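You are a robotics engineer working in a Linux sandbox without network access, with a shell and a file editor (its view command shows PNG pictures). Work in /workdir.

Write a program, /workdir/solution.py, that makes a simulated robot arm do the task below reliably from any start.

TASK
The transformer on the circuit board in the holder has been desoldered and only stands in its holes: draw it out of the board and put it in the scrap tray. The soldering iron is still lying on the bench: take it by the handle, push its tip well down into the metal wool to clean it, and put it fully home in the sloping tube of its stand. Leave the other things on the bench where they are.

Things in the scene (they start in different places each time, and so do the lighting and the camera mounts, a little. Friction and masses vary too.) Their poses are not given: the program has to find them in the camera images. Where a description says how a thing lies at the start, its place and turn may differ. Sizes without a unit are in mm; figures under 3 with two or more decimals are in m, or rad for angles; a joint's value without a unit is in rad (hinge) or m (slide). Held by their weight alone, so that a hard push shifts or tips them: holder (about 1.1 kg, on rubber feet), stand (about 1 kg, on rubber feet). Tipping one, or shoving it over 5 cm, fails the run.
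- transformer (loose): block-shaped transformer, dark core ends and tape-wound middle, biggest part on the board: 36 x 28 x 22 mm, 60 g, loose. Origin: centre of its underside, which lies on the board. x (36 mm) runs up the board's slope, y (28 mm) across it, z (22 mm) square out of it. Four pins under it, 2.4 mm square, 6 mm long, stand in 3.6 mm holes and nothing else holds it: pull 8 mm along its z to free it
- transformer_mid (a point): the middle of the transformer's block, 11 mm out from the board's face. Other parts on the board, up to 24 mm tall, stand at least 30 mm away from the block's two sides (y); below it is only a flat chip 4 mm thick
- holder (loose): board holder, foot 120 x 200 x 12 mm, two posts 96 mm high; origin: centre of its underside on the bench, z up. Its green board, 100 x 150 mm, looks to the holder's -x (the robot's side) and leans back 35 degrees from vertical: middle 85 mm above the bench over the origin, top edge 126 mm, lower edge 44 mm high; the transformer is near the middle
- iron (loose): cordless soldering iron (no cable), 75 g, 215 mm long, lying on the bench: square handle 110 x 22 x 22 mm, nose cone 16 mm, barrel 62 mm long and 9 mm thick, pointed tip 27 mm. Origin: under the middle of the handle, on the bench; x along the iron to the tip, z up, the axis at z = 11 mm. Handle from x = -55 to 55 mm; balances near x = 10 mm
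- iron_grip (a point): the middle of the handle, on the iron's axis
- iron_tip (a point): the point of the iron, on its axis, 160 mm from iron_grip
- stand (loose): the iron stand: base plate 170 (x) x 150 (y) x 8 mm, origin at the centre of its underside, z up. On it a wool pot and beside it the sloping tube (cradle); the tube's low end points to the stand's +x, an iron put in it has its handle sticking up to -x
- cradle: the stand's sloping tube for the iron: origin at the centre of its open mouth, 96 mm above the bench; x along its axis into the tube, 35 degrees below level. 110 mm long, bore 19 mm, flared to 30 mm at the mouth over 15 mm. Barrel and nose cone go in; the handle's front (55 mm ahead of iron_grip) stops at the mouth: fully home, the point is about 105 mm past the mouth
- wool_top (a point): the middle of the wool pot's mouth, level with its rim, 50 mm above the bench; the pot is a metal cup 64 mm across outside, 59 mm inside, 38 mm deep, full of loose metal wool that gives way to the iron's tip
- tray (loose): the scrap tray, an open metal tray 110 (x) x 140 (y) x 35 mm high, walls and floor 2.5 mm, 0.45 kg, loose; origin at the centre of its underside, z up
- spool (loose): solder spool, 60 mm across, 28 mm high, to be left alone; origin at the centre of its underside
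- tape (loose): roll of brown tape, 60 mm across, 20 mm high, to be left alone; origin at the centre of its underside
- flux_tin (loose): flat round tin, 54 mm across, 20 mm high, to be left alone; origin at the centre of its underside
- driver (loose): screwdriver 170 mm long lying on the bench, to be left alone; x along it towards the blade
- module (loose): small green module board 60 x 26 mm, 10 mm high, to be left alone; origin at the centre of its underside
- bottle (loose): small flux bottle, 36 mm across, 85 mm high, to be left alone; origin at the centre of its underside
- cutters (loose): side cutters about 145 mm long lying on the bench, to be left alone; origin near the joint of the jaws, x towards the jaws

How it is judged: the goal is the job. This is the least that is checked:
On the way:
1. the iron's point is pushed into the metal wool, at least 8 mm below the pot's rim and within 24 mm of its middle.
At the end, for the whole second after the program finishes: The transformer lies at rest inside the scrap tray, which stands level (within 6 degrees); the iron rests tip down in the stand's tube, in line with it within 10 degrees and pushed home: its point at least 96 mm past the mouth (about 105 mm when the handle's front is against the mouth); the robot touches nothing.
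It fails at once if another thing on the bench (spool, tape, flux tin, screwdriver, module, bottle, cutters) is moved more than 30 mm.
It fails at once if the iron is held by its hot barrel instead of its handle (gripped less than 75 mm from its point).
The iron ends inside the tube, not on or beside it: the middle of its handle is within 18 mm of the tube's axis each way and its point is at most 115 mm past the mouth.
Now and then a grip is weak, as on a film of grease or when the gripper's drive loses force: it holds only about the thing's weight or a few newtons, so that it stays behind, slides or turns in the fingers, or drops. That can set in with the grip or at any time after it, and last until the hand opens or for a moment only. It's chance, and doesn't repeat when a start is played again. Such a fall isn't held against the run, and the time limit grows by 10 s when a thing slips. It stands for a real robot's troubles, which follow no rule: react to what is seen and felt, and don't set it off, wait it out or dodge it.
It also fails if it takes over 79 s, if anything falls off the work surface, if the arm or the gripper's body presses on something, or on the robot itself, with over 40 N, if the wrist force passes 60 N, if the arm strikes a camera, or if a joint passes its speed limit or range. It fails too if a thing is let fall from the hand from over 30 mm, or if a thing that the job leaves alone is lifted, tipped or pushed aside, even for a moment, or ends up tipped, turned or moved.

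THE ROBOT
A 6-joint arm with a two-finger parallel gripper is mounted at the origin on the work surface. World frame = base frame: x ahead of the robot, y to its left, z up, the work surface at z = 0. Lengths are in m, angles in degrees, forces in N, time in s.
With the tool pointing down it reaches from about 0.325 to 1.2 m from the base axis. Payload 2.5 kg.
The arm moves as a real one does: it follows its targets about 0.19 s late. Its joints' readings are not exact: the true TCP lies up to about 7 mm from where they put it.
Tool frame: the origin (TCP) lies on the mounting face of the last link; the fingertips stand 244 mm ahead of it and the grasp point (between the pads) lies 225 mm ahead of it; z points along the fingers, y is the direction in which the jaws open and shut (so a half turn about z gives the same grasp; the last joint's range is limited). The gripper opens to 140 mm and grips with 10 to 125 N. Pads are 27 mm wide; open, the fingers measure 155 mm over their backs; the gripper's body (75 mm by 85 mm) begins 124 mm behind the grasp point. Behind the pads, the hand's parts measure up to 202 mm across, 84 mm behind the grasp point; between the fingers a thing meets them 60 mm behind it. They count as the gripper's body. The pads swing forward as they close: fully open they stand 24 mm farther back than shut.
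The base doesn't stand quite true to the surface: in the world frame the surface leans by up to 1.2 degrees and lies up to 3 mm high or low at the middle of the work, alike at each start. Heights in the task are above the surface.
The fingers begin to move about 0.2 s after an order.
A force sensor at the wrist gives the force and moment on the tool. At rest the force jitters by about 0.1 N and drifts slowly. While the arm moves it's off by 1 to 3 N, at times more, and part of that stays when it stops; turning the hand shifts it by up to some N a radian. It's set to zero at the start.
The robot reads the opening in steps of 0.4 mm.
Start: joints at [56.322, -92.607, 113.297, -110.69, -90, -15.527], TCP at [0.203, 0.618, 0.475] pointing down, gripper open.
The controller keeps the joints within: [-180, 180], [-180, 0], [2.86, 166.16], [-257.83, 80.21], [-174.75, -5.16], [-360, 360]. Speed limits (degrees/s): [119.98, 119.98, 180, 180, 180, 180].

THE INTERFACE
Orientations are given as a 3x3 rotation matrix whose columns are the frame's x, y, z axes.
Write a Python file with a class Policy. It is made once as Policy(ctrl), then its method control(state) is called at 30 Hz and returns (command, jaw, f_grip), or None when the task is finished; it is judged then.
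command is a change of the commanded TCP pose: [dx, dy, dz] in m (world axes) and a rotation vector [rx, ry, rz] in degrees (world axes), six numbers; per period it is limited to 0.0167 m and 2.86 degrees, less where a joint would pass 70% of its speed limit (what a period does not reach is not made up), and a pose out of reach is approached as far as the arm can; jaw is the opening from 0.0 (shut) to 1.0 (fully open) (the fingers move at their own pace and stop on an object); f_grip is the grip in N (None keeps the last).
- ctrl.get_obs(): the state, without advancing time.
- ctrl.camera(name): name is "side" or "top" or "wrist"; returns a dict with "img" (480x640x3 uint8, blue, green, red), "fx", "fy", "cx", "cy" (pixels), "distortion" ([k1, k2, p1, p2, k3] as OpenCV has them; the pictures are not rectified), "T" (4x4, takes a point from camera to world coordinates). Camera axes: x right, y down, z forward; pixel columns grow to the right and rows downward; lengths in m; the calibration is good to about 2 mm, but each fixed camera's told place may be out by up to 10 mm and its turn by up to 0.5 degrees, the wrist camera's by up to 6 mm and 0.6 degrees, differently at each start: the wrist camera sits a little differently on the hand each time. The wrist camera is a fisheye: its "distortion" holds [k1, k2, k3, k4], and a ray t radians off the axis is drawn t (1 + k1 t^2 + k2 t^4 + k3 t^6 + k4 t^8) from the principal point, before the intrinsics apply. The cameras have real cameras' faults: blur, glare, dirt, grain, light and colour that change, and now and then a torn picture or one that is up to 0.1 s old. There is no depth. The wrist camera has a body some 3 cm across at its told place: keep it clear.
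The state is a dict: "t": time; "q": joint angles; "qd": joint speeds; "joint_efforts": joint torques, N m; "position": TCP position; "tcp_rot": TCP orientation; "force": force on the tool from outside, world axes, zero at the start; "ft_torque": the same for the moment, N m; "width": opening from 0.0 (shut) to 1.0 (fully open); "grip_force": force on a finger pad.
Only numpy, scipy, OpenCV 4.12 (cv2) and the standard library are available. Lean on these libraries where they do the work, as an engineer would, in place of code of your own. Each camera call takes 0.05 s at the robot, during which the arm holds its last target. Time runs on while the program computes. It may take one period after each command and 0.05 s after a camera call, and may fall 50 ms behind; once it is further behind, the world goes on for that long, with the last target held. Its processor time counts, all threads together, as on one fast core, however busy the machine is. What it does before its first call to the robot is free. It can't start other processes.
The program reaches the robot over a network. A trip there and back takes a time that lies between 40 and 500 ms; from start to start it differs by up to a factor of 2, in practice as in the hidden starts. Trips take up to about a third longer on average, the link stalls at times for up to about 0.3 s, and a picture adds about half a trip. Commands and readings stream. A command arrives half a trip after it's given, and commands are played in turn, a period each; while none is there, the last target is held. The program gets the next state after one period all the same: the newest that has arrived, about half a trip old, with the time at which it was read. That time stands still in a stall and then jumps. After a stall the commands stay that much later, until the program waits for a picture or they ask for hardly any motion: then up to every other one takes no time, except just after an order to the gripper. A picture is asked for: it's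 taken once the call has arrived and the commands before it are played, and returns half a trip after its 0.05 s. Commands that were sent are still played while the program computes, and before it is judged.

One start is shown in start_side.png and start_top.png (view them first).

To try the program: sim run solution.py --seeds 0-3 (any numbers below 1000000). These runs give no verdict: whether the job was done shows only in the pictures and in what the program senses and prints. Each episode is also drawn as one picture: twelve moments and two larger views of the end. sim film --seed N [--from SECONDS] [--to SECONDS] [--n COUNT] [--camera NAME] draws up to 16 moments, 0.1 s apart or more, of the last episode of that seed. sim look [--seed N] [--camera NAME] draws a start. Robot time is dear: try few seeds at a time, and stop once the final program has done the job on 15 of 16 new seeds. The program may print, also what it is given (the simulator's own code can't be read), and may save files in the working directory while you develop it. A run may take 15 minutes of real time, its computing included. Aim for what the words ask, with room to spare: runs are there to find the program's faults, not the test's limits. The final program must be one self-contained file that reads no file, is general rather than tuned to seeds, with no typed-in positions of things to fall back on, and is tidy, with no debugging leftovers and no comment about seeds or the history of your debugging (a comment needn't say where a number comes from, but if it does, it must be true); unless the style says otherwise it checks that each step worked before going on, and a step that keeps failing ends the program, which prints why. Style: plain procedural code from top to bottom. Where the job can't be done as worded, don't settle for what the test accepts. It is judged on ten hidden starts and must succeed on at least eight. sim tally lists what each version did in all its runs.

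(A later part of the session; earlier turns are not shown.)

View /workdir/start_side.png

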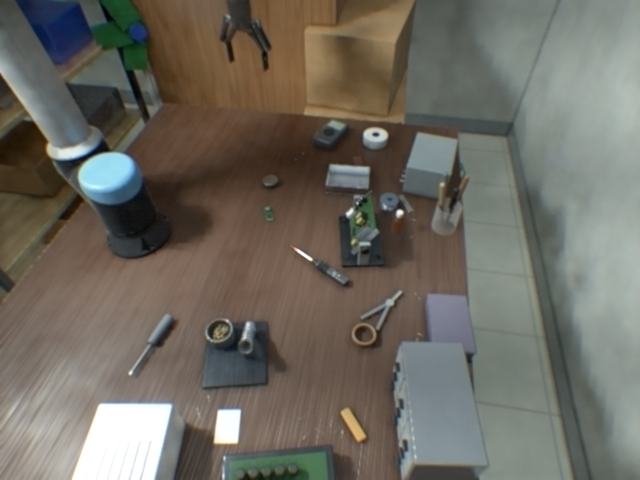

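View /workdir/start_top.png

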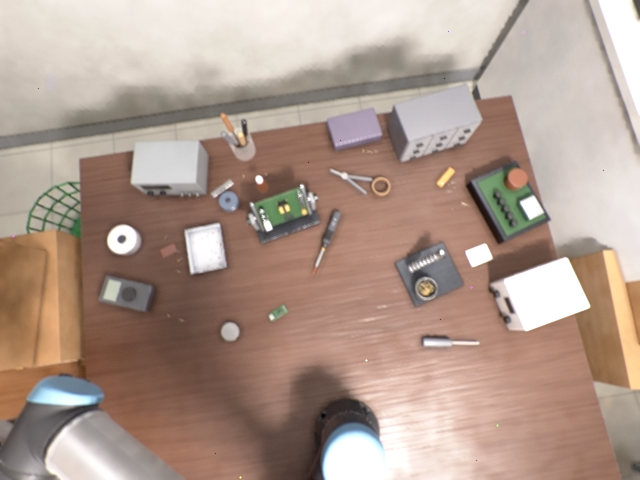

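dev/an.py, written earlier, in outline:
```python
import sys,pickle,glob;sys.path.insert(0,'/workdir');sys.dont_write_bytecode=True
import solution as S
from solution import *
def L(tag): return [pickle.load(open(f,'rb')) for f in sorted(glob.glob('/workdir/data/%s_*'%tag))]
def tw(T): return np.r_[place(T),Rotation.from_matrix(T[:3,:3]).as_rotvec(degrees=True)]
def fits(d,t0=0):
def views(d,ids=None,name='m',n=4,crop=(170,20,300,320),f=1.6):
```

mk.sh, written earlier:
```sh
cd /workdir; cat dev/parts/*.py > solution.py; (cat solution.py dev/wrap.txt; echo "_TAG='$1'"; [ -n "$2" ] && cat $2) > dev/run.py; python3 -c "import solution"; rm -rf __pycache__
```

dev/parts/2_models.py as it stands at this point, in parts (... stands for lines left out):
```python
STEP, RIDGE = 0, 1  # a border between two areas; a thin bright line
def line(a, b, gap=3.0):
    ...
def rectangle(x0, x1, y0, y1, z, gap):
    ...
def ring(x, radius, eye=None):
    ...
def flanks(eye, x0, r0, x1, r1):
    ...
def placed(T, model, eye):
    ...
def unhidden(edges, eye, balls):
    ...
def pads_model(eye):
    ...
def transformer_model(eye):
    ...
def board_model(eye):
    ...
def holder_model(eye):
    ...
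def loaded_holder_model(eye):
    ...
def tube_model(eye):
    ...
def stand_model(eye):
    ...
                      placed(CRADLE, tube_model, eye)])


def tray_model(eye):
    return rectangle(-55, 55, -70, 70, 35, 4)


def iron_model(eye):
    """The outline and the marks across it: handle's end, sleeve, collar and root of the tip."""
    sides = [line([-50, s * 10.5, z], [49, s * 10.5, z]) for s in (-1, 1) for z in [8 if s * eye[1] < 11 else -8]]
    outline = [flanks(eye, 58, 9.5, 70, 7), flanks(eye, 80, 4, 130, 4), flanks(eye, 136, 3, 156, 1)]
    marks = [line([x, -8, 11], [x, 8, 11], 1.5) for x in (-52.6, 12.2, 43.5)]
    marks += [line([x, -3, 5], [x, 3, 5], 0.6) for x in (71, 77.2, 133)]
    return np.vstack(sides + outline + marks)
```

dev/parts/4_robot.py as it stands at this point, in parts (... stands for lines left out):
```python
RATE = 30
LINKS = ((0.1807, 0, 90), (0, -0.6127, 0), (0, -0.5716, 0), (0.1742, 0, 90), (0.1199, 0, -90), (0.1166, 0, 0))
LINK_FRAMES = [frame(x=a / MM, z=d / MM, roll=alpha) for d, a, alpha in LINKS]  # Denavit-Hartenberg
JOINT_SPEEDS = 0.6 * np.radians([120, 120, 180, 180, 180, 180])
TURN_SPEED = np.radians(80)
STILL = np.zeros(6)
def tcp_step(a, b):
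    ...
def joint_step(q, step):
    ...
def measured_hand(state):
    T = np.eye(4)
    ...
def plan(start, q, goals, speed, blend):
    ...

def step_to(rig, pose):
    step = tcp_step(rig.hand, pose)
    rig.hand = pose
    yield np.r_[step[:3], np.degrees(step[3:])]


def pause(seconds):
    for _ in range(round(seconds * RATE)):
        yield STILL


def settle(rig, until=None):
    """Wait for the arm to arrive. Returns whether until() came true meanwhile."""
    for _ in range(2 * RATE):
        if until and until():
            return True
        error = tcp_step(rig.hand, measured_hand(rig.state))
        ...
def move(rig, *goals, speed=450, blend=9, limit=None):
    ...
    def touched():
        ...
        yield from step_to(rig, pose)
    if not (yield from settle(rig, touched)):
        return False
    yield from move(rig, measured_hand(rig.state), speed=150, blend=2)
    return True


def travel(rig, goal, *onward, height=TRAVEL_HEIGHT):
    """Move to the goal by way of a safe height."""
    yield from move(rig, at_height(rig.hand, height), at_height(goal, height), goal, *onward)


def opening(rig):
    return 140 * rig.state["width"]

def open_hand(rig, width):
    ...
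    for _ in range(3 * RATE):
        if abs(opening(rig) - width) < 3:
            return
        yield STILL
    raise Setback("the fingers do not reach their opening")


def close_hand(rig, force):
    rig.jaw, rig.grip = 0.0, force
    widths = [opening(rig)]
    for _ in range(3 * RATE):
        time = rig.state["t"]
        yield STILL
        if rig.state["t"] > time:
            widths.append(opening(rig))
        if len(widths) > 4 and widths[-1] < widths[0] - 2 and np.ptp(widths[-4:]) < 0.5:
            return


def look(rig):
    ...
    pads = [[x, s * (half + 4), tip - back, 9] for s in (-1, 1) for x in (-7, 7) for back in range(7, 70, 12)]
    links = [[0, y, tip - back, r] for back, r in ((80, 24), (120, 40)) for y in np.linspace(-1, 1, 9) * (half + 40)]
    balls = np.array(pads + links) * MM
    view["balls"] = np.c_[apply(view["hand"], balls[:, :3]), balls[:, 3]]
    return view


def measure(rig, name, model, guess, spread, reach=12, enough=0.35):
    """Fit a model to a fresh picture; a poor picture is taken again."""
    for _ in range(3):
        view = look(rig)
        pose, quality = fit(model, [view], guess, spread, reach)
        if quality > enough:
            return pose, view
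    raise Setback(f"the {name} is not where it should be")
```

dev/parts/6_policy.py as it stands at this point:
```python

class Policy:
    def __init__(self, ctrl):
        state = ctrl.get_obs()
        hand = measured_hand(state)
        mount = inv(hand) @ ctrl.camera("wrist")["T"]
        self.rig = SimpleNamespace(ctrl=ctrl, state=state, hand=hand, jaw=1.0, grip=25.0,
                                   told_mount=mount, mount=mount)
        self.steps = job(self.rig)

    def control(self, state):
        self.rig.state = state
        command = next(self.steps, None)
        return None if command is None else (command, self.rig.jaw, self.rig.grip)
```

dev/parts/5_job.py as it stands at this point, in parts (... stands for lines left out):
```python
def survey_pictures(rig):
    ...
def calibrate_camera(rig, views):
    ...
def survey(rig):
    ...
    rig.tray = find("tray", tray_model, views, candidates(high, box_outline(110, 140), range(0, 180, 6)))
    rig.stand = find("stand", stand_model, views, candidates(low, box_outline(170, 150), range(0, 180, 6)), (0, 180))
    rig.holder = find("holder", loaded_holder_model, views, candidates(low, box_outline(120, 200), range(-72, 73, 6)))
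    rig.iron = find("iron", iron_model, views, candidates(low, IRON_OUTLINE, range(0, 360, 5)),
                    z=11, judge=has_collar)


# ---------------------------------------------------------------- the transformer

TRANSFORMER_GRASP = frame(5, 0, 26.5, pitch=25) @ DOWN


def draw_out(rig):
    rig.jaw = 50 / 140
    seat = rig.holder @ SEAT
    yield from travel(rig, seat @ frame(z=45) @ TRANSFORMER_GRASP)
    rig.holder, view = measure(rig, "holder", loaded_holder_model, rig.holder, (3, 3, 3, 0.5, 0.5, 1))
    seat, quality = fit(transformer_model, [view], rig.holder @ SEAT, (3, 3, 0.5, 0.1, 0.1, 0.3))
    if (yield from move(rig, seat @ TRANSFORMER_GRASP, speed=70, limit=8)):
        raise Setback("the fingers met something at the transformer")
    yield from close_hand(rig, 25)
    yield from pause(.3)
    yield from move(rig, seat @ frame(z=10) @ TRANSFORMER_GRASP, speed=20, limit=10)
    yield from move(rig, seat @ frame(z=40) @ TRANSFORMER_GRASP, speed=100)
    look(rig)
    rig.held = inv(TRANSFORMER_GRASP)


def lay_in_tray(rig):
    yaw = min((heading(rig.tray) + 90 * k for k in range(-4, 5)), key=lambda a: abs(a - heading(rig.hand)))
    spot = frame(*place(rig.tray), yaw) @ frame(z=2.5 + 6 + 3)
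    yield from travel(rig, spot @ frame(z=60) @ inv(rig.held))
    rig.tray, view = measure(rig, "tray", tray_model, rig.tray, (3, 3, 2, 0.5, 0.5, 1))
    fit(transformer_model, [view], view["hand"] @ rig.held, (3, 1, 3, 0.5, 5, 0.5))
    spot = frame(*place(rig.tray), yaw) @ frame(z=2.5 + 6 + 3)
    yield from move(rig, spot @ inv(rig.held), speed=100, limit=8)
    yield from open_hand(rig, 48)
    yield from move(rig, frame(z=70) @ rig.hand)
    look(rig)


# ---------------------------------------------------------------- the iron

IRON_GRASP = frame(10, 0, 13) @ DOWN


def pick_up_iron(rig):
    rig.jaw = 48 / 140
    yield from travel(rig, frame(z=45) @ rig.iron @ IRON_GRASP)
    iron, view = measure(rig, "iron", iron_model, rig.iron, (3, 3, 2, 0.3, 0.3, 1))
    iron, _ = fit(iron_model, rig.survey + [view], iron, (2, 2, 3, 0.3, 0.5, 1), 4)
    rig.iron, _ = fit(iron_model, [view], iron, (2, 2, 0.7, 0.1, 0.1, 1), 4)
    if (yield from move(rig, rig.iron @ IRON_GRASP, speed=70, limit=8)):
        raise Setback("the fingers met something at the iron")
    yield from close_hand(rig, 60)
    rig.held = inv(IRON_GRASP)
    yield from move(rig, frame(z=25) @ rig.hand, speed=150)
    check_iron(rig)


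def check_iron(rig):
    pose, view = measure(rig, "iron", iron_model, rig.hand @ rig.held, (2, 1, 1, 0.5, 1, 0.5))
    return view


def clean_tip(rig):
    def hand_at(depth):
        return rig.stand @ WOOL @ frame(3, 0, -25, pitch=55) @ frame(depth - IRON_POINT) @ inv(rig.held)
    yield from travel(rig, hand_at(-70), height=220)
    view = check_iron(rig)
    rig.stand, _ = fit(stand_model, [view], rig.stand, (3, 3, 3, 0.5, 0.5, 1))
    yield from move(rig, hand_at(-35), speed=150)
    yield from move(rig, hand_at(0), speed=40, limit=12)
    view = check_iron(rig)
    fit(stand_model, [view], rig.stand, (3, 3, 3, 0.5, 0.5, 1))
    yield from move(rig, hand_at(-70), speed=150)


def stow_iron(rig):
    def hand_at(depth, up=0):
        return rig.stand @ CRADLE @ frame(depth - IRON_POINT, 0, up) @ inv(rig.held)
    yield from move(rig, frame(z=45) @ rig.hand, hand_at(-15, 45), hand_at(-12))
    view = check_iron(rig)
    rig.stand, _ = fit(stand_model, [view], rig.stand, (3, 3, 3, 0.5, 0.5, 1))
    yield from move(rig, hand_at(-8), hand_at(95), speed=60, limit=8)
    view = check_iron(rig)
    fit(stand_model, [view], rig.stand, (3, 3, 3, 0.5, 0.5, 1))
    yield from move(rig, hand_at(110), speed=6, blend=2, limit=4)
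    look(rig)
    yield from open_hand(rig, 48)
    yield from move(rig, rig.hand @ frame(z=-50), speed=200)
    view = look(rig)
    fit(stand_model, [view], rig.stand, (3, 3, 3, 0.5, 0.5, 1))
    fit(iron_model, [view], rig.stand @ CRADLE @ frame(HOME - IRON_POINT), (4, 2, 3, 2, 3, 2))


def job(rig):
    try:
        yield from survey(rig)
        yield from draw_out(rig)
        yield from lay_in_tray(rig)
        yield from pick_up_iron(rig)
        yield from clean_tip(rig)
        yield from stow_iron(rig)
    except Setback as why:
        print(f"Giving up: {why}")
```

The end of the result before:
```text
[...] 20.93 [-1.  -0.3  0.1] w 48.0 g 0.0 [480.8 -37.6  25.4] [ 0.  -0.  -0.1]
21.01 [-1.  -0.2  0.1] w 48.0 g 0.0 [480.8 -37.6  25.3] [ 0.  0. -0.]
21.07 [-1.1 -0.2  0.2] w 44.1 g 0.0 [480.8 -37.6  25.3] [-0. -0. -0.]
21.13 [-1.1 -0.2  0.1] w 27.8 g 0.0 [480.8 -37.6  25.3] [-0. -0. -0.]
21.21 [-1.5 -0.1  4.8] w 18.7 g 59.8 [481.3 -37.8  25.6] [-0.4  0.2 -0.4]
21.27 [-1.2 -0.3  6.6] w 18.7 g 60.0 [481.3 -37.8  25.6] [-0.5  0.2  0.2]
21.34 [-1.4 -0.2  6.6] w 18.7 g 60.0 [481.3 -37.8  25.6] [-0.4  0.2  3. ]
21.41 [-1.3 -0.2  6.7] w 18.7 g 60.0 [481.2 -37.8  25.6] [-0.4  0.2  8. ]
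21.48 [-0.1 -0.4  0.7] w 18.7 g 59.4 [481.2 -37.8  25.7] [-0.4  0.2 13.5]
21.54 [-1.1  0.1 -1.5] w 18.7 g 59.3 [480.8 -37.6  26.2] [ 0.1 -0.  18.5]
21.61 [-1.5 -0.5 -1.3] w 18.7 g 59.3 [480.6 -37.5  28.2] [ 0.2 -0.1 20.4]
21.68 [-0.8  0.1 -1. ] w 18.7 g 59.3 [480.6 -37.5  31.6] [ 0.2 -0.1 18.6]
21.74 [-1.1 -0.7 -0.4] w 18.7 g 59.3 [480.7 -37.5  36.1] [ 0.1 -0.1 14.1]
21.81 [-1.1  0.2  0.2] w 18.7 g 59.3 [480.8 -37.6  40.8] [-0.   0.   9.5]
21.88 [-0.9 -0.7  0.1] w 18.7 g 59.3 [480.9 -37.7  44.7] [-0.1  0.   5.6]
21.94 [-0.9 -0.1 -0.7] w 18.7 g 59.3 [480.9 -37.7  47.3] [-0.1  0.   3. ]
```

```bash
cd /workdir/dev; cat >> an.py <<'E'
def grips(d):
    A=np.array(d['log']);last=None;o=[]
    for r in A:
        if r[-1]==0 and (last is None or abs(r[5]-last[5])>4 or abs(r[4]-last[4])>3): o.append('%.1f:w%.0f g%.0f'%(r[0],r[4],r[5]));last=r
    print(' '.join(o))
E
python3 -c "
from an import *
D=L('c')
for d in D: grips(d)
trace(D[1],12,16.5,6)"
```

View /workdir/pics/film_21_1.png

```text
10.2:w50 g0 10.5:w40 g0 10.6:w32 g0 10.6:w27 g27 10.8:w27 g19 10.8:w28 g8 10.9:w28 g3 12.3:w26 g29 16.5:w26 g33 23.0:w48 g0 23.3:w38 g0 23.4:w30 g0 23.4:w21 g5 23.4:w19 g61
9.7:w50 g0 10.0:w42 g0 10.0:w34 g0 10.1:w27 g28 10.3:w27 g21 10.3:w27 g15 20.7:w48 g0 21.1:w44 g0 21.1:w34 g0 21.1:w28 g0 21.2:w19 g57 22.5:w20 g34 22.6:w20 g28
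12.18 [-1.  -0.3 -0.8] w 27.4 g 12.7 [630.3  79.9 134.3] [-1.4 -1.1  1.2]
12.57 [-0.8 -0.3 -0.9] w 27.4 g 12.7 [628.9  78.8 135.4] [ 0.  -0.  16.7]
12.77 [-1.6 -1.4 -2. ] w 27.4 g 12.7 [628.6  79.  141.5] [-17.5  21.3  52. ]
12.97 [-0.1 -1.9  0.4] w 27.4 g 12.7 [621.5  88.1 172.7] [-58.6  70.4  27.3]
13.17 [-0.6  0.6  2. ] w 27.4 g 12.7 [588.8 130.  194.3] [-79.2  92.9   5.7]
13.37 [-1.2  1.2  0.5] w 27.4 g 12.7 [539.1 191.2 197.8] [-83.2  96.5   2.2]
13.56 [-1.5 -1.2  1.7] w 27.4 g 12.7 [488.4 252.5 198.5] [-76.8  88.7 -14.1]
13.77 [0.2 0.7 1.6] w 27.4 g 12.7 [436.8 314.1 194.3] [-35.9  40.1 -69.5]
13.97 [-1.4  2.4 -0.5] w 27.4 g 12.7 [409.1 346.6 156. ] [ -8.2   7.7 -53.3]
14.17 [-0.2  0.3  0.1] w 27.4 g 12.7 [401.9 353.1 114.4] [ -1.    1.1 -11.8]
14.37 [-1.2  0.  -0.6] w 27.4 g 12.7 [400.9 354.  104.1] [ 0.   0.2 -1.5]
14.76 [-1.   0.3 -0.6] w 27.4 g 12.7 [400.9 354.2 102.7] [-0.  -0.  -5.6]
14.96 [-1.3 -0.3 -0.2] w 27.4 g 12.7 [400.9 354.2 100.6] [ -0.3  -0.1 -21.3]
15.16 [-1.1 -0.1 -0.2] w 27.4 g 12.7 [400.9 354.2  89.1] [ -0.4  -0.2 -29.8]
15.36 [-0.4 -0.6 -0.3] w 27.4 g 12.7 [400.7 354.1  70.6] [ -0.3  -0.2 -26.8]
15.53 [-1.3  0.6 -0.8] w 27.4 g 12.7 [400.5 354.   54.2] [ -0.1  -0.1 -13.5]
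15.76 [-1.   0.6 -1.3] w 27.4 g 12.7 [400.2 353.9  42.8] [ 0.2  0.1 -2. ]
15.96 [-1.2  0.1 -0.4] w 27.4 g 12.7 [400.3 353.9  41. ] [ 0.   0.  -0.2]
16.16 [-1.2  0.1  0.3] w 33.3 g 0.0 [400.3 353.9  40.7] [ 0.  0. -0.]
16.36 [-1.2  0.   0.3] w 48.0 g 0.0 [400.3 353.9  40.7] [ 0.  -0.  24.5]
```

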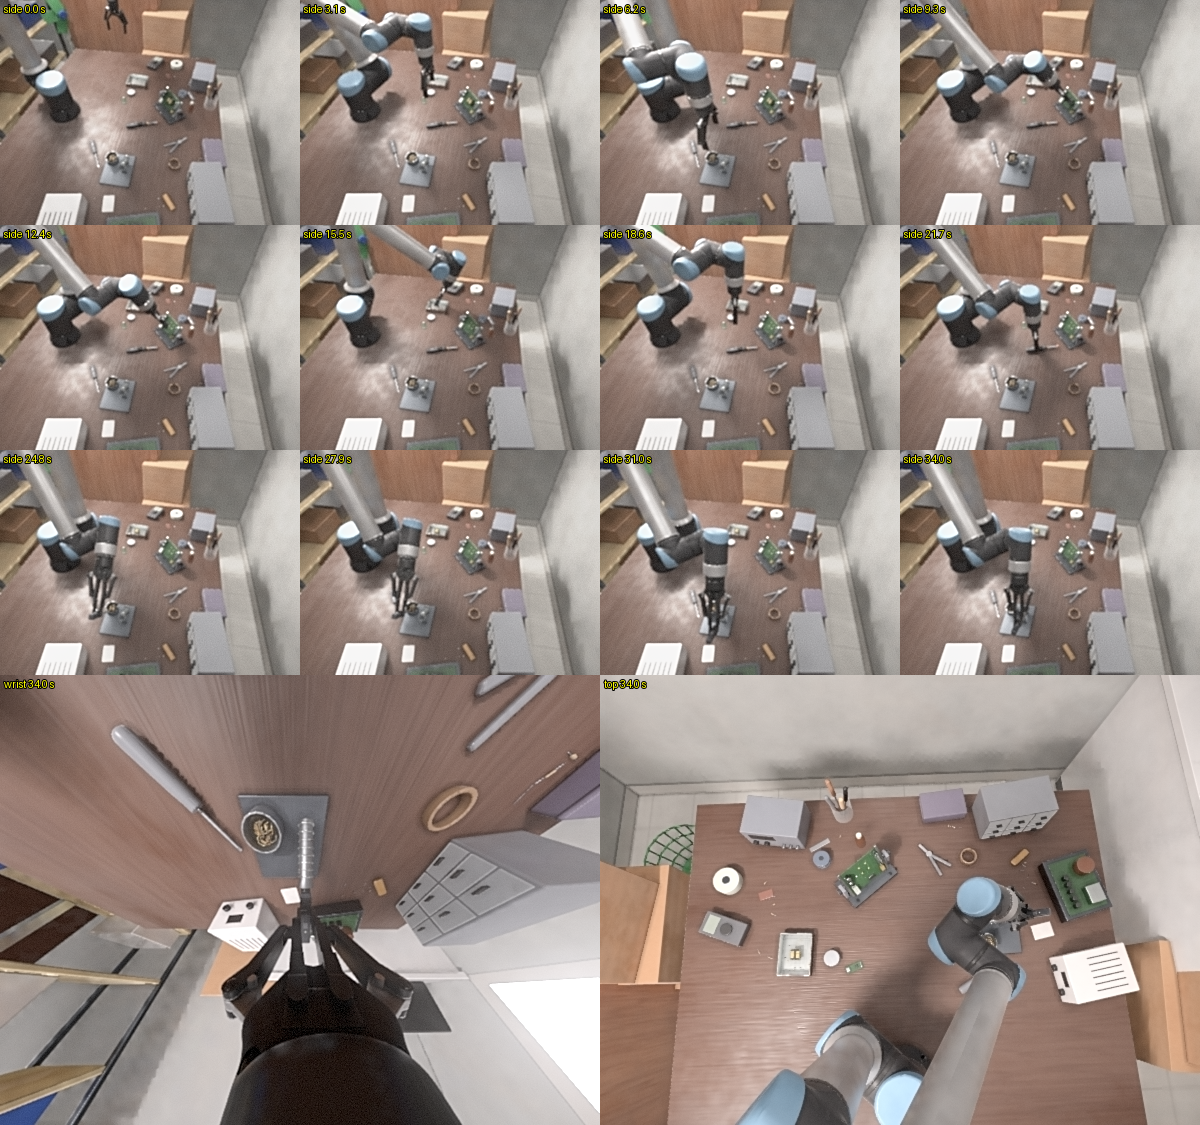

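```bash
cd /workdir/dev; python3 - <<'E'
p='parts/2_models.py';s=open(p).read()
s=s[:s.index('def iron_model')]+'''def handle_model(eye):
    """The iron's handle: its sides and, across it, its end, the display and the sleeve."""
    sides = [line([-50, s * 10.5, z], [49, s * 10.5, z]) for s in (-1, 1) for z in [8 if s * eye[1] < 11 else -8]]
    marks = [line([x, -8, 11], [x, 8, 11], 1.5) for x in (-52.6, 12.2, 43.5)]
    return np.vstack(sides + marks + [rectangle(-17.8, -5.8, -4.4, 4.4, 11, 1.5)])


def iron_model(eye):
    """The handle, the outline of cone, barrel and tip, and the collar's and the tip's borders."""
    outline = [flanks(eye, 58, 9.5, 70, 7), flanks(eye, 80, 4, 130, 4), flanks(eye, 136, 3, 156, 1)]
    marks = [line([x, -3, 5], [x, 3, 5], 0.5) for x in (71, 77.2, 133)]
    return np.vstack([handle_model(eye)] + outline + marks)

'''
open(p,'w').write(s)
p='parts/4_robot.py';s=open(p).read()
a=s.index('def close_hand');b=s.index('def look')
s=s[:a]+'''def holds(rig, size):
    return abs(opening(rig) - size) < 5


def grip(rig, name, narrowest, widest):
    """Close the fingers on a thing that rests on something; a weak grip is taken again."""
    wide = opening(rig)
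    for _ in range(TRIES):
        rig.jaw = 0.0
        readings = {}
        for _ in range(3 * RATE):
            yield STILL
            readings[rig.state["t"]] = opening(rig)
            last = list(readings.values())[-4:]
            if len(last) == 4 and last[-1] < wide - 3 and np.ptp(last) < 0.5:
                break
        if narrowest - 4 < opening(rig) < widest + 4 and rig.state["grip_force"] > GRIP_FORCE / 4:
            return
        weak = narrowest - 4 < opening(rig) < widest + 4
        yield from open_hand(rig, wide)
        if not weak:
            break
    raise Setback(f"the fingers have no good grip on the {name}")


'''+s[b:]
s=s.replace('''def holds(rig, size):
    return abs(opening(rig) - size) < 5
''','''def is_holding(rig):
    return rig.jaw == 0 and opening(rig) > 12
''')
s=s.replace('''def pause(seconds):
    for _ in range(round(seconds * RATE)):
        yield STILL


''','')
s=s.replace('''def travel(rig, goal, *onward, height=TRAVEL_HEIGHT):
    """Move to the goal by way of a safe height."""
    yield from move(rig, at_height(rig.hand, height), at_height(goal, height), goal, *onward)''','''def travel(rig, goal, leave=TRAVEL_HEIGHT, arrive=TRAVEL_HEIGHT):
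    """Move to the goal: straight up, across, and straight down."""
    yield from move(rig, at_height(rig.hand, leave), at_height(goal, arrive), goal)''')
a=s.index('def measure(rig')
s=s[:a]+'''def measure(rig, name, model, guess, spread, reach=12, judge=None):
    """Fit a model to a fresh picture; a poor picture is taken again."""
    for _ in range(3):
        view = look(rig)
        pose, quality = fit(model, [view], guess, spread, reach)
        if quality * (judge([view], pose) if judge else 1) > 0.3:
            return pose, view
    raise Setback(f"the {name} is not where it should be")

'''
open(p,'w').write(s)
p='parts/3_fit.py';s=open(p).read()
s+='''
def has_marks(views, iron):
    """How clearly the collar and the root of the copper tip show just where this pose has them."""
    cone, collar, barrel, barrel_end, tip = (colour_at(views, iron, [[x, y, 4] for y in (-1, 0, 1)])
                                             for x in (68, 74, 80.5, 130, 136))
    return np.clip(min(collar[2] - max(cone[2], barrel[2]), tip[1] - barrel_end[1]) / 0.12, 0, 1)


def has_tape(views, transformer):
    """How clearly the yellow tape shows on either side of the transformer's core."""
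    left, core, right = (colour_at(views, transformer, [[x, y, 22] for x in range(-7, 9, 2)])[2] for y in (9, 0, -9))
    return np.clip((min(left, right) - core) / 0.1, 0, 1)

'''
open(p,'w').write(s)
p='parts/1_head.py';s=open(p).read()
s=s.replace('TRIES = 4','GRIP_FORCE = 20.0                           # N: what jams slides in the pads before the wrist is overloaded\nTRIES = 4');open(p,'w').write(s)
p='parts/6_policy.py';s=open(p).read()
s=s.replace(' grip=25.0,\n                                   ',' ').replace('self.rig.grip','GRIP_FORCE');open(p,'w').write(s)
p='parts/5_job.py';s=open(p).read()
s=s[:s.index('# ---------------------------------------------------------------- the transformer')]+'''# ---------------------------------------------------------------- the transformer

# The hand is 25 degrees steeper than the board's normal, which keeps the wrist clear of the base.
TRANSFORMER_GRASP = frame(5, 0, 26.5, pitch=25) @ DOWN
TRANSFORMER_CORNERS = np.array([[x, y, z] for x in (-18, 18) for y in (-14, 14) for z in (-6, 22)]) * MM


def draw_out(rig):
    """Take the transformer from the board."""
    rig.jaw = 50 / 140
    yield from travel(rig, rig.holder @ SEAT @ frame(z=45) @ TRANSFORMER_GRASP)
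    rig.holder, _ = measure(rig, "holder", loaded_holder_model, rig.holder, (3, 3, 3, 0.5, 0.5, 1))
    seat, _ = measure(rig, "transformer", transformer_model, rig.holder @ SEAT, (4, 4, 0.5, 0.1, 0.1, 0.3),
                      judge=has_tape)
    if (yield from move(rig, seat @ TRANSFORMER_GRASP, speed=60, limit=8)):
        raise Setback("the fingers met something beside the transformer")
    yield from grip(rig, "transformer", 28, 28)
    if (yield from move(rig, seat @ frame(z=10) @ TRANSFORMER_GRASP, speed=20, blend=5, limit=12)):
        yield from move(rig, seat @ TRANSFORMER_GRASP, speed=20)
        yield from open_hand(rig, 50)
        raise Setback("the transformer sticks in the board")
    yield from move(rig, seat @ frame(z=45) @ TRANSFORMER_GRASP, speed=120)
    if not is_holding(rig):
        raise Setback("the transformer did not come with the hand")
    rig.held = inv(TRANSFORMER_GRASP)


def lay_in_tray(rig):
    yaw = min((heading(rig.tray) + 90 * k for k in range(-4, 5)), key=lambda a: abs(a - heading(rig.hand)))
    yield from travel(rig, frame(*place(rig.tray), yaw) @ frame(z=75) @ inv(rig.held))
    if not is_holding(rig):
        raise Setback("the transformer fell on the way to the tray")
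    rig.tray, view = measure(rig, "tray", tray_model, rig.tray, (3, 3, 3, 0.5, 0.5, 1))
    pose, quality = fit(transformer_model, [view], rig.hand @ rig.held, (4, 1, 4, 0.5, 8, 0.5), 16)
    if quality * has_tape([view], pose) < 0.6:
        pose = frame(z=-10) @ rig.hand @ rig.held  # not seen: allow for its having slid down
    corners = apply(pose, TRANSFORMER_CORNERS) / MM
    underside = np.r_[corners[:, :2].mean(0), corners[:, 2].min()]
    goal = frame(*(place(rig.tray) + [0, 0, 2.5 + 4] - underside)) @ rig.hand
    yield from move(rig, frame(z=12) @ goal, speed=150)
    yield from move(rig, goal, speed=25, blend=5, limit=5)
    yield from open_hand(rig, opening(rig) + 20)
    yield from move(rig, frame(z=70) @ rig.hand)
    look(rig)


def scrap_transformer(rig):
    for attempt in range(TRIES):
        try:
            yield from draw_out(rig)
            yield from lay_in_tray(rig)
            return
        except Setback as why:
            print(f"Setback: {why}")
            rig.jaw = 1.0
            yield from survey_pictures(rig)
            raise
    raise Setback("the transformer could not be put in the tray")


# ---------------------------------------------------------------- the iron

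IRON_GRASP = frame(10, 0, 13.5) @ DOWN  # at the balance point, fingertips 5.5 mm above the bench
IRON_OPENING = 48
SLOPING_HEIGHT = 290                    # travel height while the iron's point hangs down


def pick_up_iron(rig):
    rig.jaw = IRON_OPENING / 140
    yield from travel(rig, rig.iron @ frame(z=45) @ IRON_GRASP)
    rig.iron, _ = measure(rig, "iron", iron_model, rig.iron, (5, 4, 1.2, 0.3, 0.3, 1.5), 16, has_marks)
    if (yield from move(rig, rig.iron @ IRON_GRASP, speed=60, limit=8)):
        raise Setback("the fingers met something beside the iron")
    yield from grip(rig, "iron", 22, 22)
    rig.held = inv(IRON_GRASP)
    yield from move(rig, frame(z=25) @ rig.hand, speed=150)
    check_iron(rig)


def check_iron(rig):
    """See how the iron now sits in the hand. Returns the picture."""
    if not is_holding(rig):
        raise Setback("the iron is not in the hand")
    pose, view = measure(rig, "iron in the hand", iron_model, rig.hand @ inv(IRON_GRASP), (4, 0.5, 1.5, 0.3, 2, 0.3),
                         14, has_marks)
    rig.held = inv(view["hand"]) @ pose
    return view


def see_stand(rig):
    rig.stand, _ = measure(rig, "stand", stand_model, rig.stand, (4, 4, 3, 0.5, 0.5, 1.2))


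def clean_tip(rig):
    def hand_at(way):
        """The hand with the point this far along its way, which ends 25 mm down in the pot."""
        return rig.stand @ WOOL @ frame(3, 0, -25, pitch=55) @ frame(way - IRON_POINT) @ inv(rig.held)

    yield from travel(rig, hand_at(-70), arrive=SLOPING_HEIGHT)
    check_iron(rig)
    see_stand(rig)
    yield from move(rig, hand_at(-38), speed=150)
    yield from move(rig, hand_at(0), speed=45, limit=10)
    point = place(inv(rig.stand @ WOOL) @ rig.hand @ rig.held @ frame(IRON_POINT))
    look(rig)
    yield from move(rig, rig.hand @ frame(-70), speed=150)
    check_iron(rig)


def stow_iron(rig):
    def hand_at(depth, up=0):
        return rig.stand @ CRADLE @ frame(depth - IRON_POINT, 0, up) @ inv(rig.held)

    yield from move(rig, frame(z=60) @ rig.hand, hand_at(-20, 50), hand_at(-15))
    check_iron(rig)
    see_stand(rig)
    yield from move(rig, hand_at(-10), hand_at(90), speed=60, limit=8)
    view = look(rig)
    fit(handle_model, [view], rig.hand @ rig.held, (4, 0.5, 1.5, 0.3, 2, 0.3))
    see_stand(rig)
    yield from move(rig, hand_at(101), speed=30, blend=5, limit=5)
    yield from move(rig, hand_at(110), speed=4, blend=2, limit=3)
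    look(rig)
    yield from open_hand(rig, IRON_OPENING)
    yield from move(rig, rig.hand @ frame(z=-45), speed=200)
    see_stand(rig)
    view = look(rig)
    fit(handle_model, [view], rig.stand @ CRADLE @ frame(HOME - IRON_POINT), (4, 2, 3, 2, 3, 2))


def job(rig):
    try:
        yield from survey(rig)
        yield from scrap_transformer(rig)
        yield from pick_up_iron(rig)
        yield from clean_tip(rig)
        yield from stow_iron(rig)
    except Setback as why:
        print(f"Giving up: {why}")

'''
open(p,'w').write(s)
E
sed -i 's/close_hand open_hand/grip open_hand/; s/if .hand. not in e\[1\]/if e[1] not in("grip","open_hand")/' wrap.txt; sh mk.sh d; cd ..; sim run dev/run.py --seeds 2-9 | grep -v drawn;  cd dev; python3 -c "
from an import *
D=L('d')
for d in D: grips(d)
for d in D: fits(d,6);print()"
```

```text
seed 2: ran (42.95 s, 1.67 s of it while the program computed)
  peaks (forces smoothed over 0.04 s; joint_speed as a share of its limit): {'wrist_N': 9.85, 'joint_speed': 0.53}
  printed:
    survey@0.2 draw_out@5.5 lay_in_tray@13.6 pick_up_iron@19.4 clean_tip@24.8 stow_iron@32.3 end@41.1
seed 3: ran (40.81 s, 1.59 s of it while the program computed)
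  peaks (forces smoothed over 0.04 s; joint_speed as a share of its limit): {'wrist_N': 5.05, 'joint_speed': 0.5}
  printed:
    survey@0.2 draw_out@5.3 lay_in_tray@12.8 pick_up_iron@18.1 clean_tip@24.0 stow_iron@30.3 end@39.0
seed 4: ran (42.47 s, 1.59 s of it while the program computed)
  peaks (forces smoothed over 0.04 s; joint_speed as a share of its limit): {'wrist_N': 5.2, 'joint_speed': 0.49}
  printed:
    survey@0.2 draw_out@5.5 lay_in_tray@13.0 pick_up_iron@18.4 clean_tip@24.1 stow_iron@31.7 end@40.6
seed 5: ran (40.99 s, 1.68 s of it while the program computed)
  peaks (forces smoothed over 0.04 s; joint_speed as a share of its limit): {'wrist_N': 5.76, 'joint_speed': 0.49}
  printed:
    survey@0.2 draw_out@5.3 lay_in_tray@13.0 pick_up_iron@18.5 clean_tip@23.8 stow_iron@30.6 end@39.2
seed 6: ran (43.52 s, 1.52 s of it while the program computed)
  peaks (forces smoothed over 0.04 s; joint_speed as a share of its limit): {'wrist_N': 5.83, 'joint_speed': 0.6}
  printed:
    survey@0.2 draw_out@5.5 lay_in_tray@13.1 pick_up_iron@18.6 clean_tip@25.3 stow_iron@33.0 end@41.7
seed 7: ran (41.01 s, 1.58 s of it while the program computed)
  peaks (forces smoothed over 0.04 s; joint_speed as a share of its limit): {'wrist_N': 4.95, 'joint_speed': 0.5}
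  printed:
    survey@0.1 draw_out@5.2 lay_in_tray@12.8 pick_up_iron@18.1 clean_tip@24.5 stow_iron@31.0 end@39.3
seed 8: ran (40.9 s, 1.6 s of it while the program computed)
  peaks (forces smoothed over 0.04 s; joint_speed as a share of its limit): {'wrist_N': 6.43, 'joint_speed': 0.5}
  printed:
    survey@0.2 draw_out@5.6 lay_in_tray@13.3 pick_up_iron@18.8 clean_tip@24.0 stow_iron@30.9 end@39.1
seed 9: ran (40.17 s, 1.53 s of it while the program computed)
  peaks (forces smoothed over 0.04 s; joint_speed as a share of its limit): {'wrist_N': 6.07, 'joint_speed': 0.6}
  printed:
    survey@0.2 draw_out@5.2 lay_in_tray@12.4 pick_up_iron@17.6 clean_tip@23.3 stow_iron@29.9 end@38.4
8 run
11.2:w50 g0 11.5:w46 g0 11.6:w40 g0 11.6:w32 g0 11.6:w27 g23 11.9:w27 g14 23.3:w48 g0 23.7:w38 g0 23.8:w30 g0 23.8:w21 g5 23.8:w21 g20 24.5:w21 g10 24.6:w20 g27
10.7:w50 g0 11.0:w40 g0 11.1:w32 g0 11.1:w27 g23 15.1:w27 g9 15.5:w26 g27 22.4:w48 g0 22.8:w38 g0 22.8:w32 g0 22.9:w21 g5 22.9:w21 g20
10.6:w50 g0 11.0:w44 g0 11.0:w36 g0 11.0:w28 g3 11.1:w27 g23 22.7:w48 g0 23.1:w42 g0 23.1:w34 g0 23.2:w26 g0 23.2:w21 g21
10.3:w50 g0 10.7:w42 g0 10.7:w36 g0 10.8:w27 g23 11.4:w27 g19 22.6:w48 g0 23.0:w40 g0 23.0:w32 g0 23.1:w21 g5 23.1:w21 g21
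10.6:w50 g0 10.9:w42 g0 11.0:w36 g0 11.0:w27 g23 23.9:w48 g0 24.3:w42 g0 24.3:w34 g0 24.4:w28 g0 24.4:w21 g20
10.3:w50 g0 10.6:w46 g0 10.7:w36 g0 10.7:w28 g3 10.7:w27 g23 23.1:w48 g0 23.5:w44 g0 23.5:w36 g0 23.5:w26 g0 23.6:w21 g21
10.8:w50 g0 11.2:w28 g3 11.3:w27 g23 22.6:w48 g0 23.0:w44 g0 23.0:w34 g0 23.0:w30 g0 23.1:w21 g20
10.1:w50 g0 10.5:w40 g0 10.5:w32 g0 10.5:w27 g23 21.9:w48 g0 22.3:w44 g0 22.3:w36 g0 22.3:w28 g0 22.4:w21 g21
  9.2 loaded_holder_model  measure      [3]          q=0.66 [612.1  99.6  -3.2] [-1.   0.4 -1.7  0.1  0.   0.6]
  9.2 transformer_model    measure      [4]          q=0.75 [617.9  91.5  91.7] [-0.3 -0.1 -0.  -0.   0.  -0. ]
 15.8 tray_model           measure      [5]          q=0.96 [ 421.7 -401.2   -5.2] [-0.4  1.  -0.1 -0.  -0.1 -0.1]
 15.8 transformer_model    lay_in_tray  [5]          q=0.83 [ 422.2 -400.4   70.1] [-0.2  0.2  0.2 -0.   0.3  0. ]
 21.7 iron_model           measure      [7]          q=0.53 [468.3  -7.2  10.7] [-1.3 -0.7 -0.6  0.   0.1  0.1]
 24.8 iron_model           measure      [8]          q=0.60 [468.1  -7.   34.7] [-0.2  0.1 -1.   0.   2.6  0.1]
 27.8 iron_model           measure      [9]          q=0.70 [390.3 156.3 217.3] [-0.5  0.3 -1.5  0.   2.8  0.1]
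 27.8 stand_model          measure      [10]         q=0.73 [442.6 234.1   0.4] [-1.9 -0.4 -2.9 -0.1 -0.6  0. ]
 32.3 iron_model           measure      [12]         q=0.69 [389.3 150.2 211.5] [-0.1  0.2 -1.6  0.   2.9  0.1]
 33.9 iron_model           measure      [13]         q=0.52 [446.1  50.9 196.9] [-0.4  0.3 -0.7  0.   2.8  0.1]
 33.9 stand_model          measure      [14]         q=0.76 [442.5 235.4   0.1] [ 1.3  0.3 -0.4 -0.1  0.5  0.1]
 36.9 handle_model         stow_iron    [15]         q=0.67 [463.7 144.8 131.5] [ 8.9 -0.  -0.   0.   0.6 -0. ]
 36.9 stand_model          measure      [16]         q=0.60 [442.3 234.4   0.2] [-1.   0.   0.2  0.  -0.3  0.1]
 41.1 stand_model          measure      [18]         q=0.58 [442.4 234.3   0.2] [-0.  -0.1 -0.1 -0.  -0.1  0.1]
 41.1 handle_model         stow_iron    [19]         q=0.43 [467.  155.7 122.6] [ 9.6 -0.9  0.7  0.6  1.4 -0.6]

  8.9 loaded_holder_model  measure      [3]          q=0.61 [695.9  14.5  -4.7] [-0.9  1.1 -0.8  0.3 -0.   0.2]
  8.9 transformer_model    measure      [4]          q=0.80 [700.4   4.8  90.3] [-0.2 -0.1 -0.1  0.  -0.   0. ]
 15.1 tray_model           measure      [5]          q=0.86 [ 534.6 -293.3   -3.7] [-0.7 -2.1  2.6  0.1 -0.1 -0.2]
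 15.1 transformer_model    lay_in_tray  [5]          q=0.00 [ 532.5 -293.9   68.7] [ 0.  0.  0. -0.  0. -0.]
 20.9 iron_model           measure      [7]          q=0.60 [433.1  15.2  12.2] [-0.4 -0.7 -0.5 -0.   0.   0. ]
 23.8 iron_model           measure      [8]          q=0.58 [432.8  15.1  36.3] [-0.3 -0.1 -0.9  0.   2.4 -0.2]
 26.5 iron_model           measure      [9]          q=0.54 [504.7 154.4 215.4] [-0.8  0.  -0.5  0.   1.4 -0.1]
 26.5 stand_model          measure      [10]         q=0.78 [555.5 233.9  -1.5] [-3.7 -1.4 -3.1  0.3  0.  -0. ]
 30.6 iron_model           measure      [12]         q=0.51 [506.6 149.5 210.7] [-0.3  0.  -0.6  0.   1.6 -0.1]
 32.1 iron_model           measure      [13]         q=0.58 [567.3  50.9 194.4] [-0.5 -0.  -0.8  0.   2.3 -0.2]
 32.1 stand_model          measure      [14]         q=0.78 [555.5 236.   -1.3] [ 2.1  0.2  0.1 -0.   0.2  0.2]
 35.0 handle_model         stow_iron    [15]         q=0.76 [579.9 139.4 134.6] [0.6 0.1 0.1 0.  0.  0. ]
 35.0 stand_model          measure      [16]         q=0.75 [555.1 235.   -1. ] [-1.1  0.3  0.4 -0.1 -0.  -0. ]
 39.2 stand_model          measure      [18]         q=0.77 [554.9 234.7  -0.9] [-0.3  0.1  0.1  0.  -0.   0. ]
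 39.2 handle_model         stow_iron    [19]         q=0.77 [579.9 148.6 127.1] [-1.2  0.8 -0.3 -0.3 -0.3 -0.3]

  8.8 loaded_holder_model  measure      [3]          q=0.61 [704.3 -45.2  -3.7] [-1.  -0.2 -0.4  0.1 -0.   0.1]
  8.8 transformer_model    measure      [4]          q=0.66 [710.5 -52.8  91.4] [-0.1  0.  -0.   0.   0.  -0. ]
 15.0 tray_model           measure      [5]          q=0.91 [534.8 381.7   2.8] [-1.4 -0.8 -0.7  0.  -0.2  0.1]
 15.0 transformer_model    lay_in_tray  [5]          q=0.58 [530.6 382.1  79. ] [-2.8 -0.1  0.4  0.  13.4  0. ]
 21.2 iron_model           measure      [7]          q=0.61 [592.2  90.2  11.1] [-1.2  1.9 -0.5  0.   0.1  0.5]
 24.1 iron_model           measure      [8]          q=0.58 [592.   89.8  35.7] [ 0.5  0.1 -0.5  0.   1.3  0.1]
 27.6 iron_model           measure      [9]          q=0.77 [ 498.5 -397.2  208.5] [ 0.3 -0.1 -0.1  0.   0.  -0.1]
 27.6 stand_model          measure      [10]         q=0.71 [ 534.4 -309.3   -4.6] [-1.5  0.2  0.5  0.5 -0.2 -0.3]
 31.7 iron_model           measure      [12]         q=0.79 [ 499.5 -399.1  208.6] [ 0.7 -0.1 -0.1  0.   0.  -0.1]
 33.3 iron_model           measure      [13]         q=0.62 [ 572.5 -489.8  190.2] [ 0.5 -0.1 -0.   0.   0.1 -0.1]
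 33.3 stand_model          measure      [14]         q=0.76 [ 534.7 -308.8   -4.4] [ 0.5 -0.3  0.2 -0.2  0.2  0.3]
 36.3 handle_model         stow_iron    [15]         q=0.51 [ 573.  -395.4  126.3] [8.5 0.1 0.1 0.  0.8 0. ]
 36.3 stand_model          measure      [16]         q=0.71 [ 534.8 -309.7   -4.3] [-0.9 -0.1  0.1 -0.3  0.1  0.1]
 40.6 stand_model          measure      [18]         q=0.67 [ 534.8 -309.9   -4.7] [-0.2  0.  -0.4 -0.1 -0.2  0. ]
 40.6 handle_model         stow_iron    [19]         q=0.69 [ 570.4 -392.5  122.4] [-0.9  2.2 -0.4  0.6 -0.8 -0.5]

  8.6 loaded_holder_model  measure      [3]          q=0.72 [650.  -83.   -6.2] [-0.   1.2 -2.2  0.2 -0.4  0.1]
  8.6 transformer_model    measure      [4]          q=0.86 [658.9 -90.9  88.9] [ 0.1 -0.1  0.1  0.   0.  -0. ]
 14.6 tray_model           measure      [5]          q=0.88 [ 461.9 -206.5   -3.3] [-0.4 -0.7  0.2  0.1 -0.1 -0.4]
 14.6 transformer_model    lay_in_tray  [5]          q=0.72 [ 461.1 -205.8   72.1] [-0.3 -0.   0.6  0.  -0.5  0. ]
 21.1 iron_model           measure      [7]          q=0.65 [534.8  20.8   9.5] [-2.7 -0.4 -0.1 -0.   0.1  0.1]
 24.0 iron_model           measure      [8]          q=0.55 [534.8  21.1  34.3] [ 0.3 -0.  -0.2  0.   0.5 -0.1]
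 26.2 iron_model           measure      [9]          q=0.58 [572.7 129.8 215. ] [ 0.4  0.1 -0.   0.  -0.5  0. ]
 26.2 stand_model          measure      [10]         q=0.73 [607.7 215.9  -1.7] [-3.2 -2.5 -2.6 -0.5 -0.4 -0.2]
 30.3 iron_model           measure      [12]         q=0.59 [573.  126.7 212.3] [ 0.6  0.1  0.9  0.  -0.2  0.1]
 31.9 iron_model           measure      [13]         q=0.51 [648.6  36.  193.1] [0.3 0.1 0.3 0.  0.1 0. ]
 31.9 stand_model          measure      [14]         q=0.76 [607.8 217.7  -2. ] [ 1.8 -0.1 -0.3 -0.2  0.4  0.3]
 34.8 handle_model         stow_iron    [15]         q=0.59 [647.4 126.2 134. ] [ 0.6 -0.1  0.3  0.   0.1 -0. ]
 34.8 stand_model          measure      [16]         q=0.68 [607.7 216.5  -1.6] [-1.2  0.1  0.4 -0.3 -0.   0.1]
 39.0 stand_model          measure      [18]         q=0.68 [607.7 216.1  -1.9] [-0.5  0.  -0.4 -0.1 -0.   0.1]
 39.0 handle_model         stow_iron    [19]         q=0.74 [645.  135.6 126. ] [-0.5  1.2 -0.2  1.1 -1.3 -0.4]

  8.8 loaded_holder_model  measure      [3]          q=0.72 [657.7 -31.   -4. ] [-1.1  0.8 -1.8  0.1 -0.4  0.2]
  8.8 transformer_model    measure      [4]          q=0.74 [665.7 -38.9  90.9] [-0.1 -0.  -0.  -0.  -0.  -0. ]
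 15.0 tray_model           measure      [5]          q=0.90 [ 466.3 -300.6   -3.4] [-0.7  0.7  0.6  0.  -0.1 -0.1]
 15.0 transformer_model    lay_in_tray  [5]          q=1.00 [ 466.5 -299.7   71.4] [-0.  -0.   0.4 -0.   0.1 -0. ]
 22.4 iron_model           measure      [7]          q=0.66 [528.3  70.5  11.8] [-1.4  1.5 -0.1  0.   0.  -0.1]
 25.3 iron_model           measure      [8]          q=0.53 [528.1  70.2  36.7] [ 0.4 -0.  -0.1  0.   0.9 -0. ]
 28.8 iron_model           measure      [9]          q=0.60 [539.5 313.7 219. ] [ 0.  -0.   0.1  0.  -0.2  0.1]
 28.8 stand_model          measure      [10]         q=0.75 [563.7 407.9   0.8] [-1.2 -1.3 -5.   0.7 -0.4  0.8]
 33.0 iron_model           measure      [12]         q=0.64 [544.7 312.4 213.7] [ 0.5 -0.   0.5  0.  -0.4  0.1]
 34.5 iron_model           measure      [13]         q=0.67 [636.  238.7 196.2] [ 0.3 -0.   0.5  0.   0.2  0.1]
 34.5 stand_model          measure      [14]         q=0.73 [562.7 409.    1.5] [ 1.3  0.8  0.7  0.4  0.4 -0.3]
 37.4 handle_model         stow_iron    [15]         q=0.79 [618.  326.5 136.7] [ 1.5  0.1 -0.1  0.  -0.2  0. ]
 37.4 stand_model          measure      [16]         q=0.68 [562.8 407.9   1.7] [-1.   0.1  0.2  0.   0.   0.2]
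 41.7 stand_model          measure      [18]         q=0.69 [562.7 407.3   1.7] [-0.6  0.2 -0.   0.2  0.2 -0.1]
 41.7 handle_model         stow_iron    [19]         q=0.77 [615.4 335.2 128.6] [-0.3  1.1 -1.1 -0.2 -1.4 -0.7]

  8.6 loaded_holder_model  measure      [3]          q=0.74 [671.3  68.4  -5.9] [ 0.9 -0.5 -2.6  0.1 -0.4  0.3]
  8.6 transformer_model    measure      [4]          q=0.80 [680.3  62.9  89.4] [ 0.3 -0.1 -0.  -0.   0.  -0. ]
 14.7 tray_model           measure      [5]          q=1.00 [597.4 393.9   0.8] [ 1.5 -1.3 -0.9  0.1  0.1 -0.2]
 14.7 transformer_model    lay_in_tray  [5]          q=0.96 [595.1 393.4  77.3] [-0.5  0.1  0.5 -0.   0.   0. ]
 21.6 iron_model           measure      [7]          q=0.65 [586.7 -90.    9.7] [-2.1  0.5 -0.1  0.   0.1  0.2]
 24.5 iron_model           measure      [8]          q=0.55 [586.5 -90.1  34.6] [ 0.2  0.2 -0.1  0.   0.7  0.1]
 27.1 iron_model           measure      [9]          q=0.60 [ 534.  -353.3  209.5] [ 0.1 -0.   0.3  0.   0.1  0. ]
 27.1 stand_model          measure      [10]         q=0.67 [ 578.2 -271.8   -5.5] [-2.2  0.5 -0.8 -0.1 -0.5  0.3]
 31.0 iron_model           measure      [12]         q=0.60 [ 533.  -357.4  207.4] [ 0.6 -0.1  0.2 -0.   0.1 -0. ]
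 32.5 iron_model           measure      [13]         q=0.54 [ 596.8 -455.1  189.5] [ 0.3 -0.2  0.   0.   1.2 -0.1]
 32.5 stand_model          measure      [14]         q=0.78 [ 578.6 -271.3   -4.3] [ 0.6 -0.4  1.2 -0.2  0.4  0.2]
 35.2 handle_model         stow_iron    [15]         q=0.49 [ 606.1 -366.9  131.8] [0.6 0.3 0.3 0.  0.3 0.1]
 35.2 stand_model          measure      [16]         q=0.70 [ 578.8 -272.2   -4.9] [-0.8 -0.2 -0.6 -0.3 -0.   0.1]
 39.3 stand_model          measure      [18]         q=0.71 [ 578.9 -272.5   -5.2] [-0.3 -0.2 -0.3 -0.  -0.   0. ]
 39.3 handle_model         stow_iron    [19]         q=0.76 [ 606.7 -355.6  123.5] [ 0.2  0.8  1.3  0.6  0.  -0.1]

  9.0 loaded_holder_model  measure      [3]          q=0.59 [673.7  -2.3  -3.6] [-3.   2.  -0.5  0.1 -0.   0.5]
  9.0 transformer_model    measure      [4]          q=0.80 [679.7  -9.2  91.6] [-0.1  0.  -0.   0.   0.  -0. ]
 15.2 tray_model           measure      [5]          q=0.94 [ 573.  -183.9   -2.1] [ 2.3 -0.3  2.5  0.1 -0.  -0.2]
 15.2 transformer_model    lay_in_tray  [5]          q=1.00 [ 570.8 -185.    71. ] [-0.7  0.1  0.5 -0.   1.5 -0. ]
 21.1 iron_model           measure      [7]          q=0.59 [422.2  11.8  13.1] [-2.4  0.8 -0.4  0.   0.  -0. ]
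 24.0 iron_model           measure      [8]          q=0.57 [421.9  11.6  37.9] [-0.3 -0.1 -0.2  0.   1.  -0.1]
 26.8 iron_model           measure      [9]          q=0.72 [398.9 188.1 216. ] [-0.5  0.  -0.1  0.  -0.3 -0. ]
 26.8 stand_model          measure      [10]         q=0.70 [449.3 270.1   0.8] [-0.3 -1.  -1.4  0.1 -0.2  0.1]
 30.9 iron_model           measure      [12]         q=0.83 [400.6 187.7 214.4] [-0.1  0.  -0.1  0.  -0.2 -0.1]
 32.5 iron_model           measure      [13]         q=0.61 [462.4  88.9 197.7] [ 0.1  0.1  0.5  0.  -1.7  0.1]
 32.5 stand_model          measure      [14]         q=0.74 [449.4 271.7  -0. ] [ 1.6  0.1 -0.8 -0.1  0.   0.1]
 35.5 handle_model         stow_iron    [15]         q=0.66 [474.4 176.9 134.8] [ 2.5 -0.1 -0.2  0.  -0.5 -0.1]
 35.5 stand_model          measure      [16]         q=0.72 [448.6 270.9   0.5] [-0.9  0.7  0.5  0.1 -0.3  0.1]
 39.1 stand_model          measure      [18]         q=0.75 [448.6 270.5   0.2] [-0.4 -0.1 -0.3 -0.  -0.  -0.1]
 39.1 handle_model         stow_iron    [19]         q=0.63 [475.7 185.6 126.4] [ 1.1 -0.7 -0.7 -0.2 -0.4 -0.4]

  8.4 loaded_holder_model  measure      [3]          q=0.64 [672.9   5.4  -1.6] [-1.2 -0.  -1.4  0.1  0.1  0.2]
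  8.4 transformer_model    measure      [4]          q=0.84 [682.2   1.6  92.5] [-1.2 -0.1 -0.1  0.  -0.   0. ]
 14.2 tray_model           measure      [5]          q=0.92 [ 528.8 -296.5   -4.4] [-2.4 -0.1 -0.7  0.3  0.  -0. ]
 14.2 transformer_model    lay_in_tray  [5]          q=1.00 [ 530.  -295.1   71.3] [-0.7  0.4 -0.  -0.  -0.5  0. ]
 20.3 iron_model           measure      [7]          q=0.62 [522.4 -27.   11.5] [-0.4  1.3 -0.4  0.   0.   0.4]
 23.3 iron_model           measure      [8]          q=0.61 [523.  -28.1  37.2] [-1.2  0.3  0.7  0.  -1.5  0.2]
 25.9 iron_model           measure      [9]          q=0.60 [454.6 207.3 215.9] [-0.8  0.   0.1  0.   0.3  0. ]
 25.9 stand_model          measure      [10]         q=0.72 [511.8 282.9   0. ] [-2.1  0.1 -3.2  0.4 -0.2  0.1]
 29.9 iron_model           measure      [12]         q=0.57 [455.1 204.4 213. ] [-0.3  0.1 -0.1  0.   0.2 -0.1]
 31.4 iron_model           measure      [13]         q=0.55 [506.5  99.8 196. ] [-0.5  0.2 -0.2  0.   0.3  0. ]
 31.4 stand_model          measure      [14]         q=0.77 [511.7 285.    1.4] [ 2.   0.6  1.4 -0.2 -0.   0.1]
 34.2 handle_model         stow_iron    [15]         q=0.69 [526.5 186.4 137.1] [ 0.8  0.   0.1  0.  -0.1  0. ]
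 34.2 stand_model          measure      [16]         q=0.52 [511.  283.7   0.9] [-1.5  0.4 -0.6  0.5 -0.  -0.2]
 38.4 stand_model          measure      [18]         q=0.66 [510.8 283.8   0.4] [ 0.1  0.2 -0.4  0.3 -0.2 -0.2]
 38.4 handle_model         stow_iron    [19]         q=0.80 [527.2 194.3 126.5] [-0.9  1.9 -1.3 -0.3 -1.  -0.3]
```

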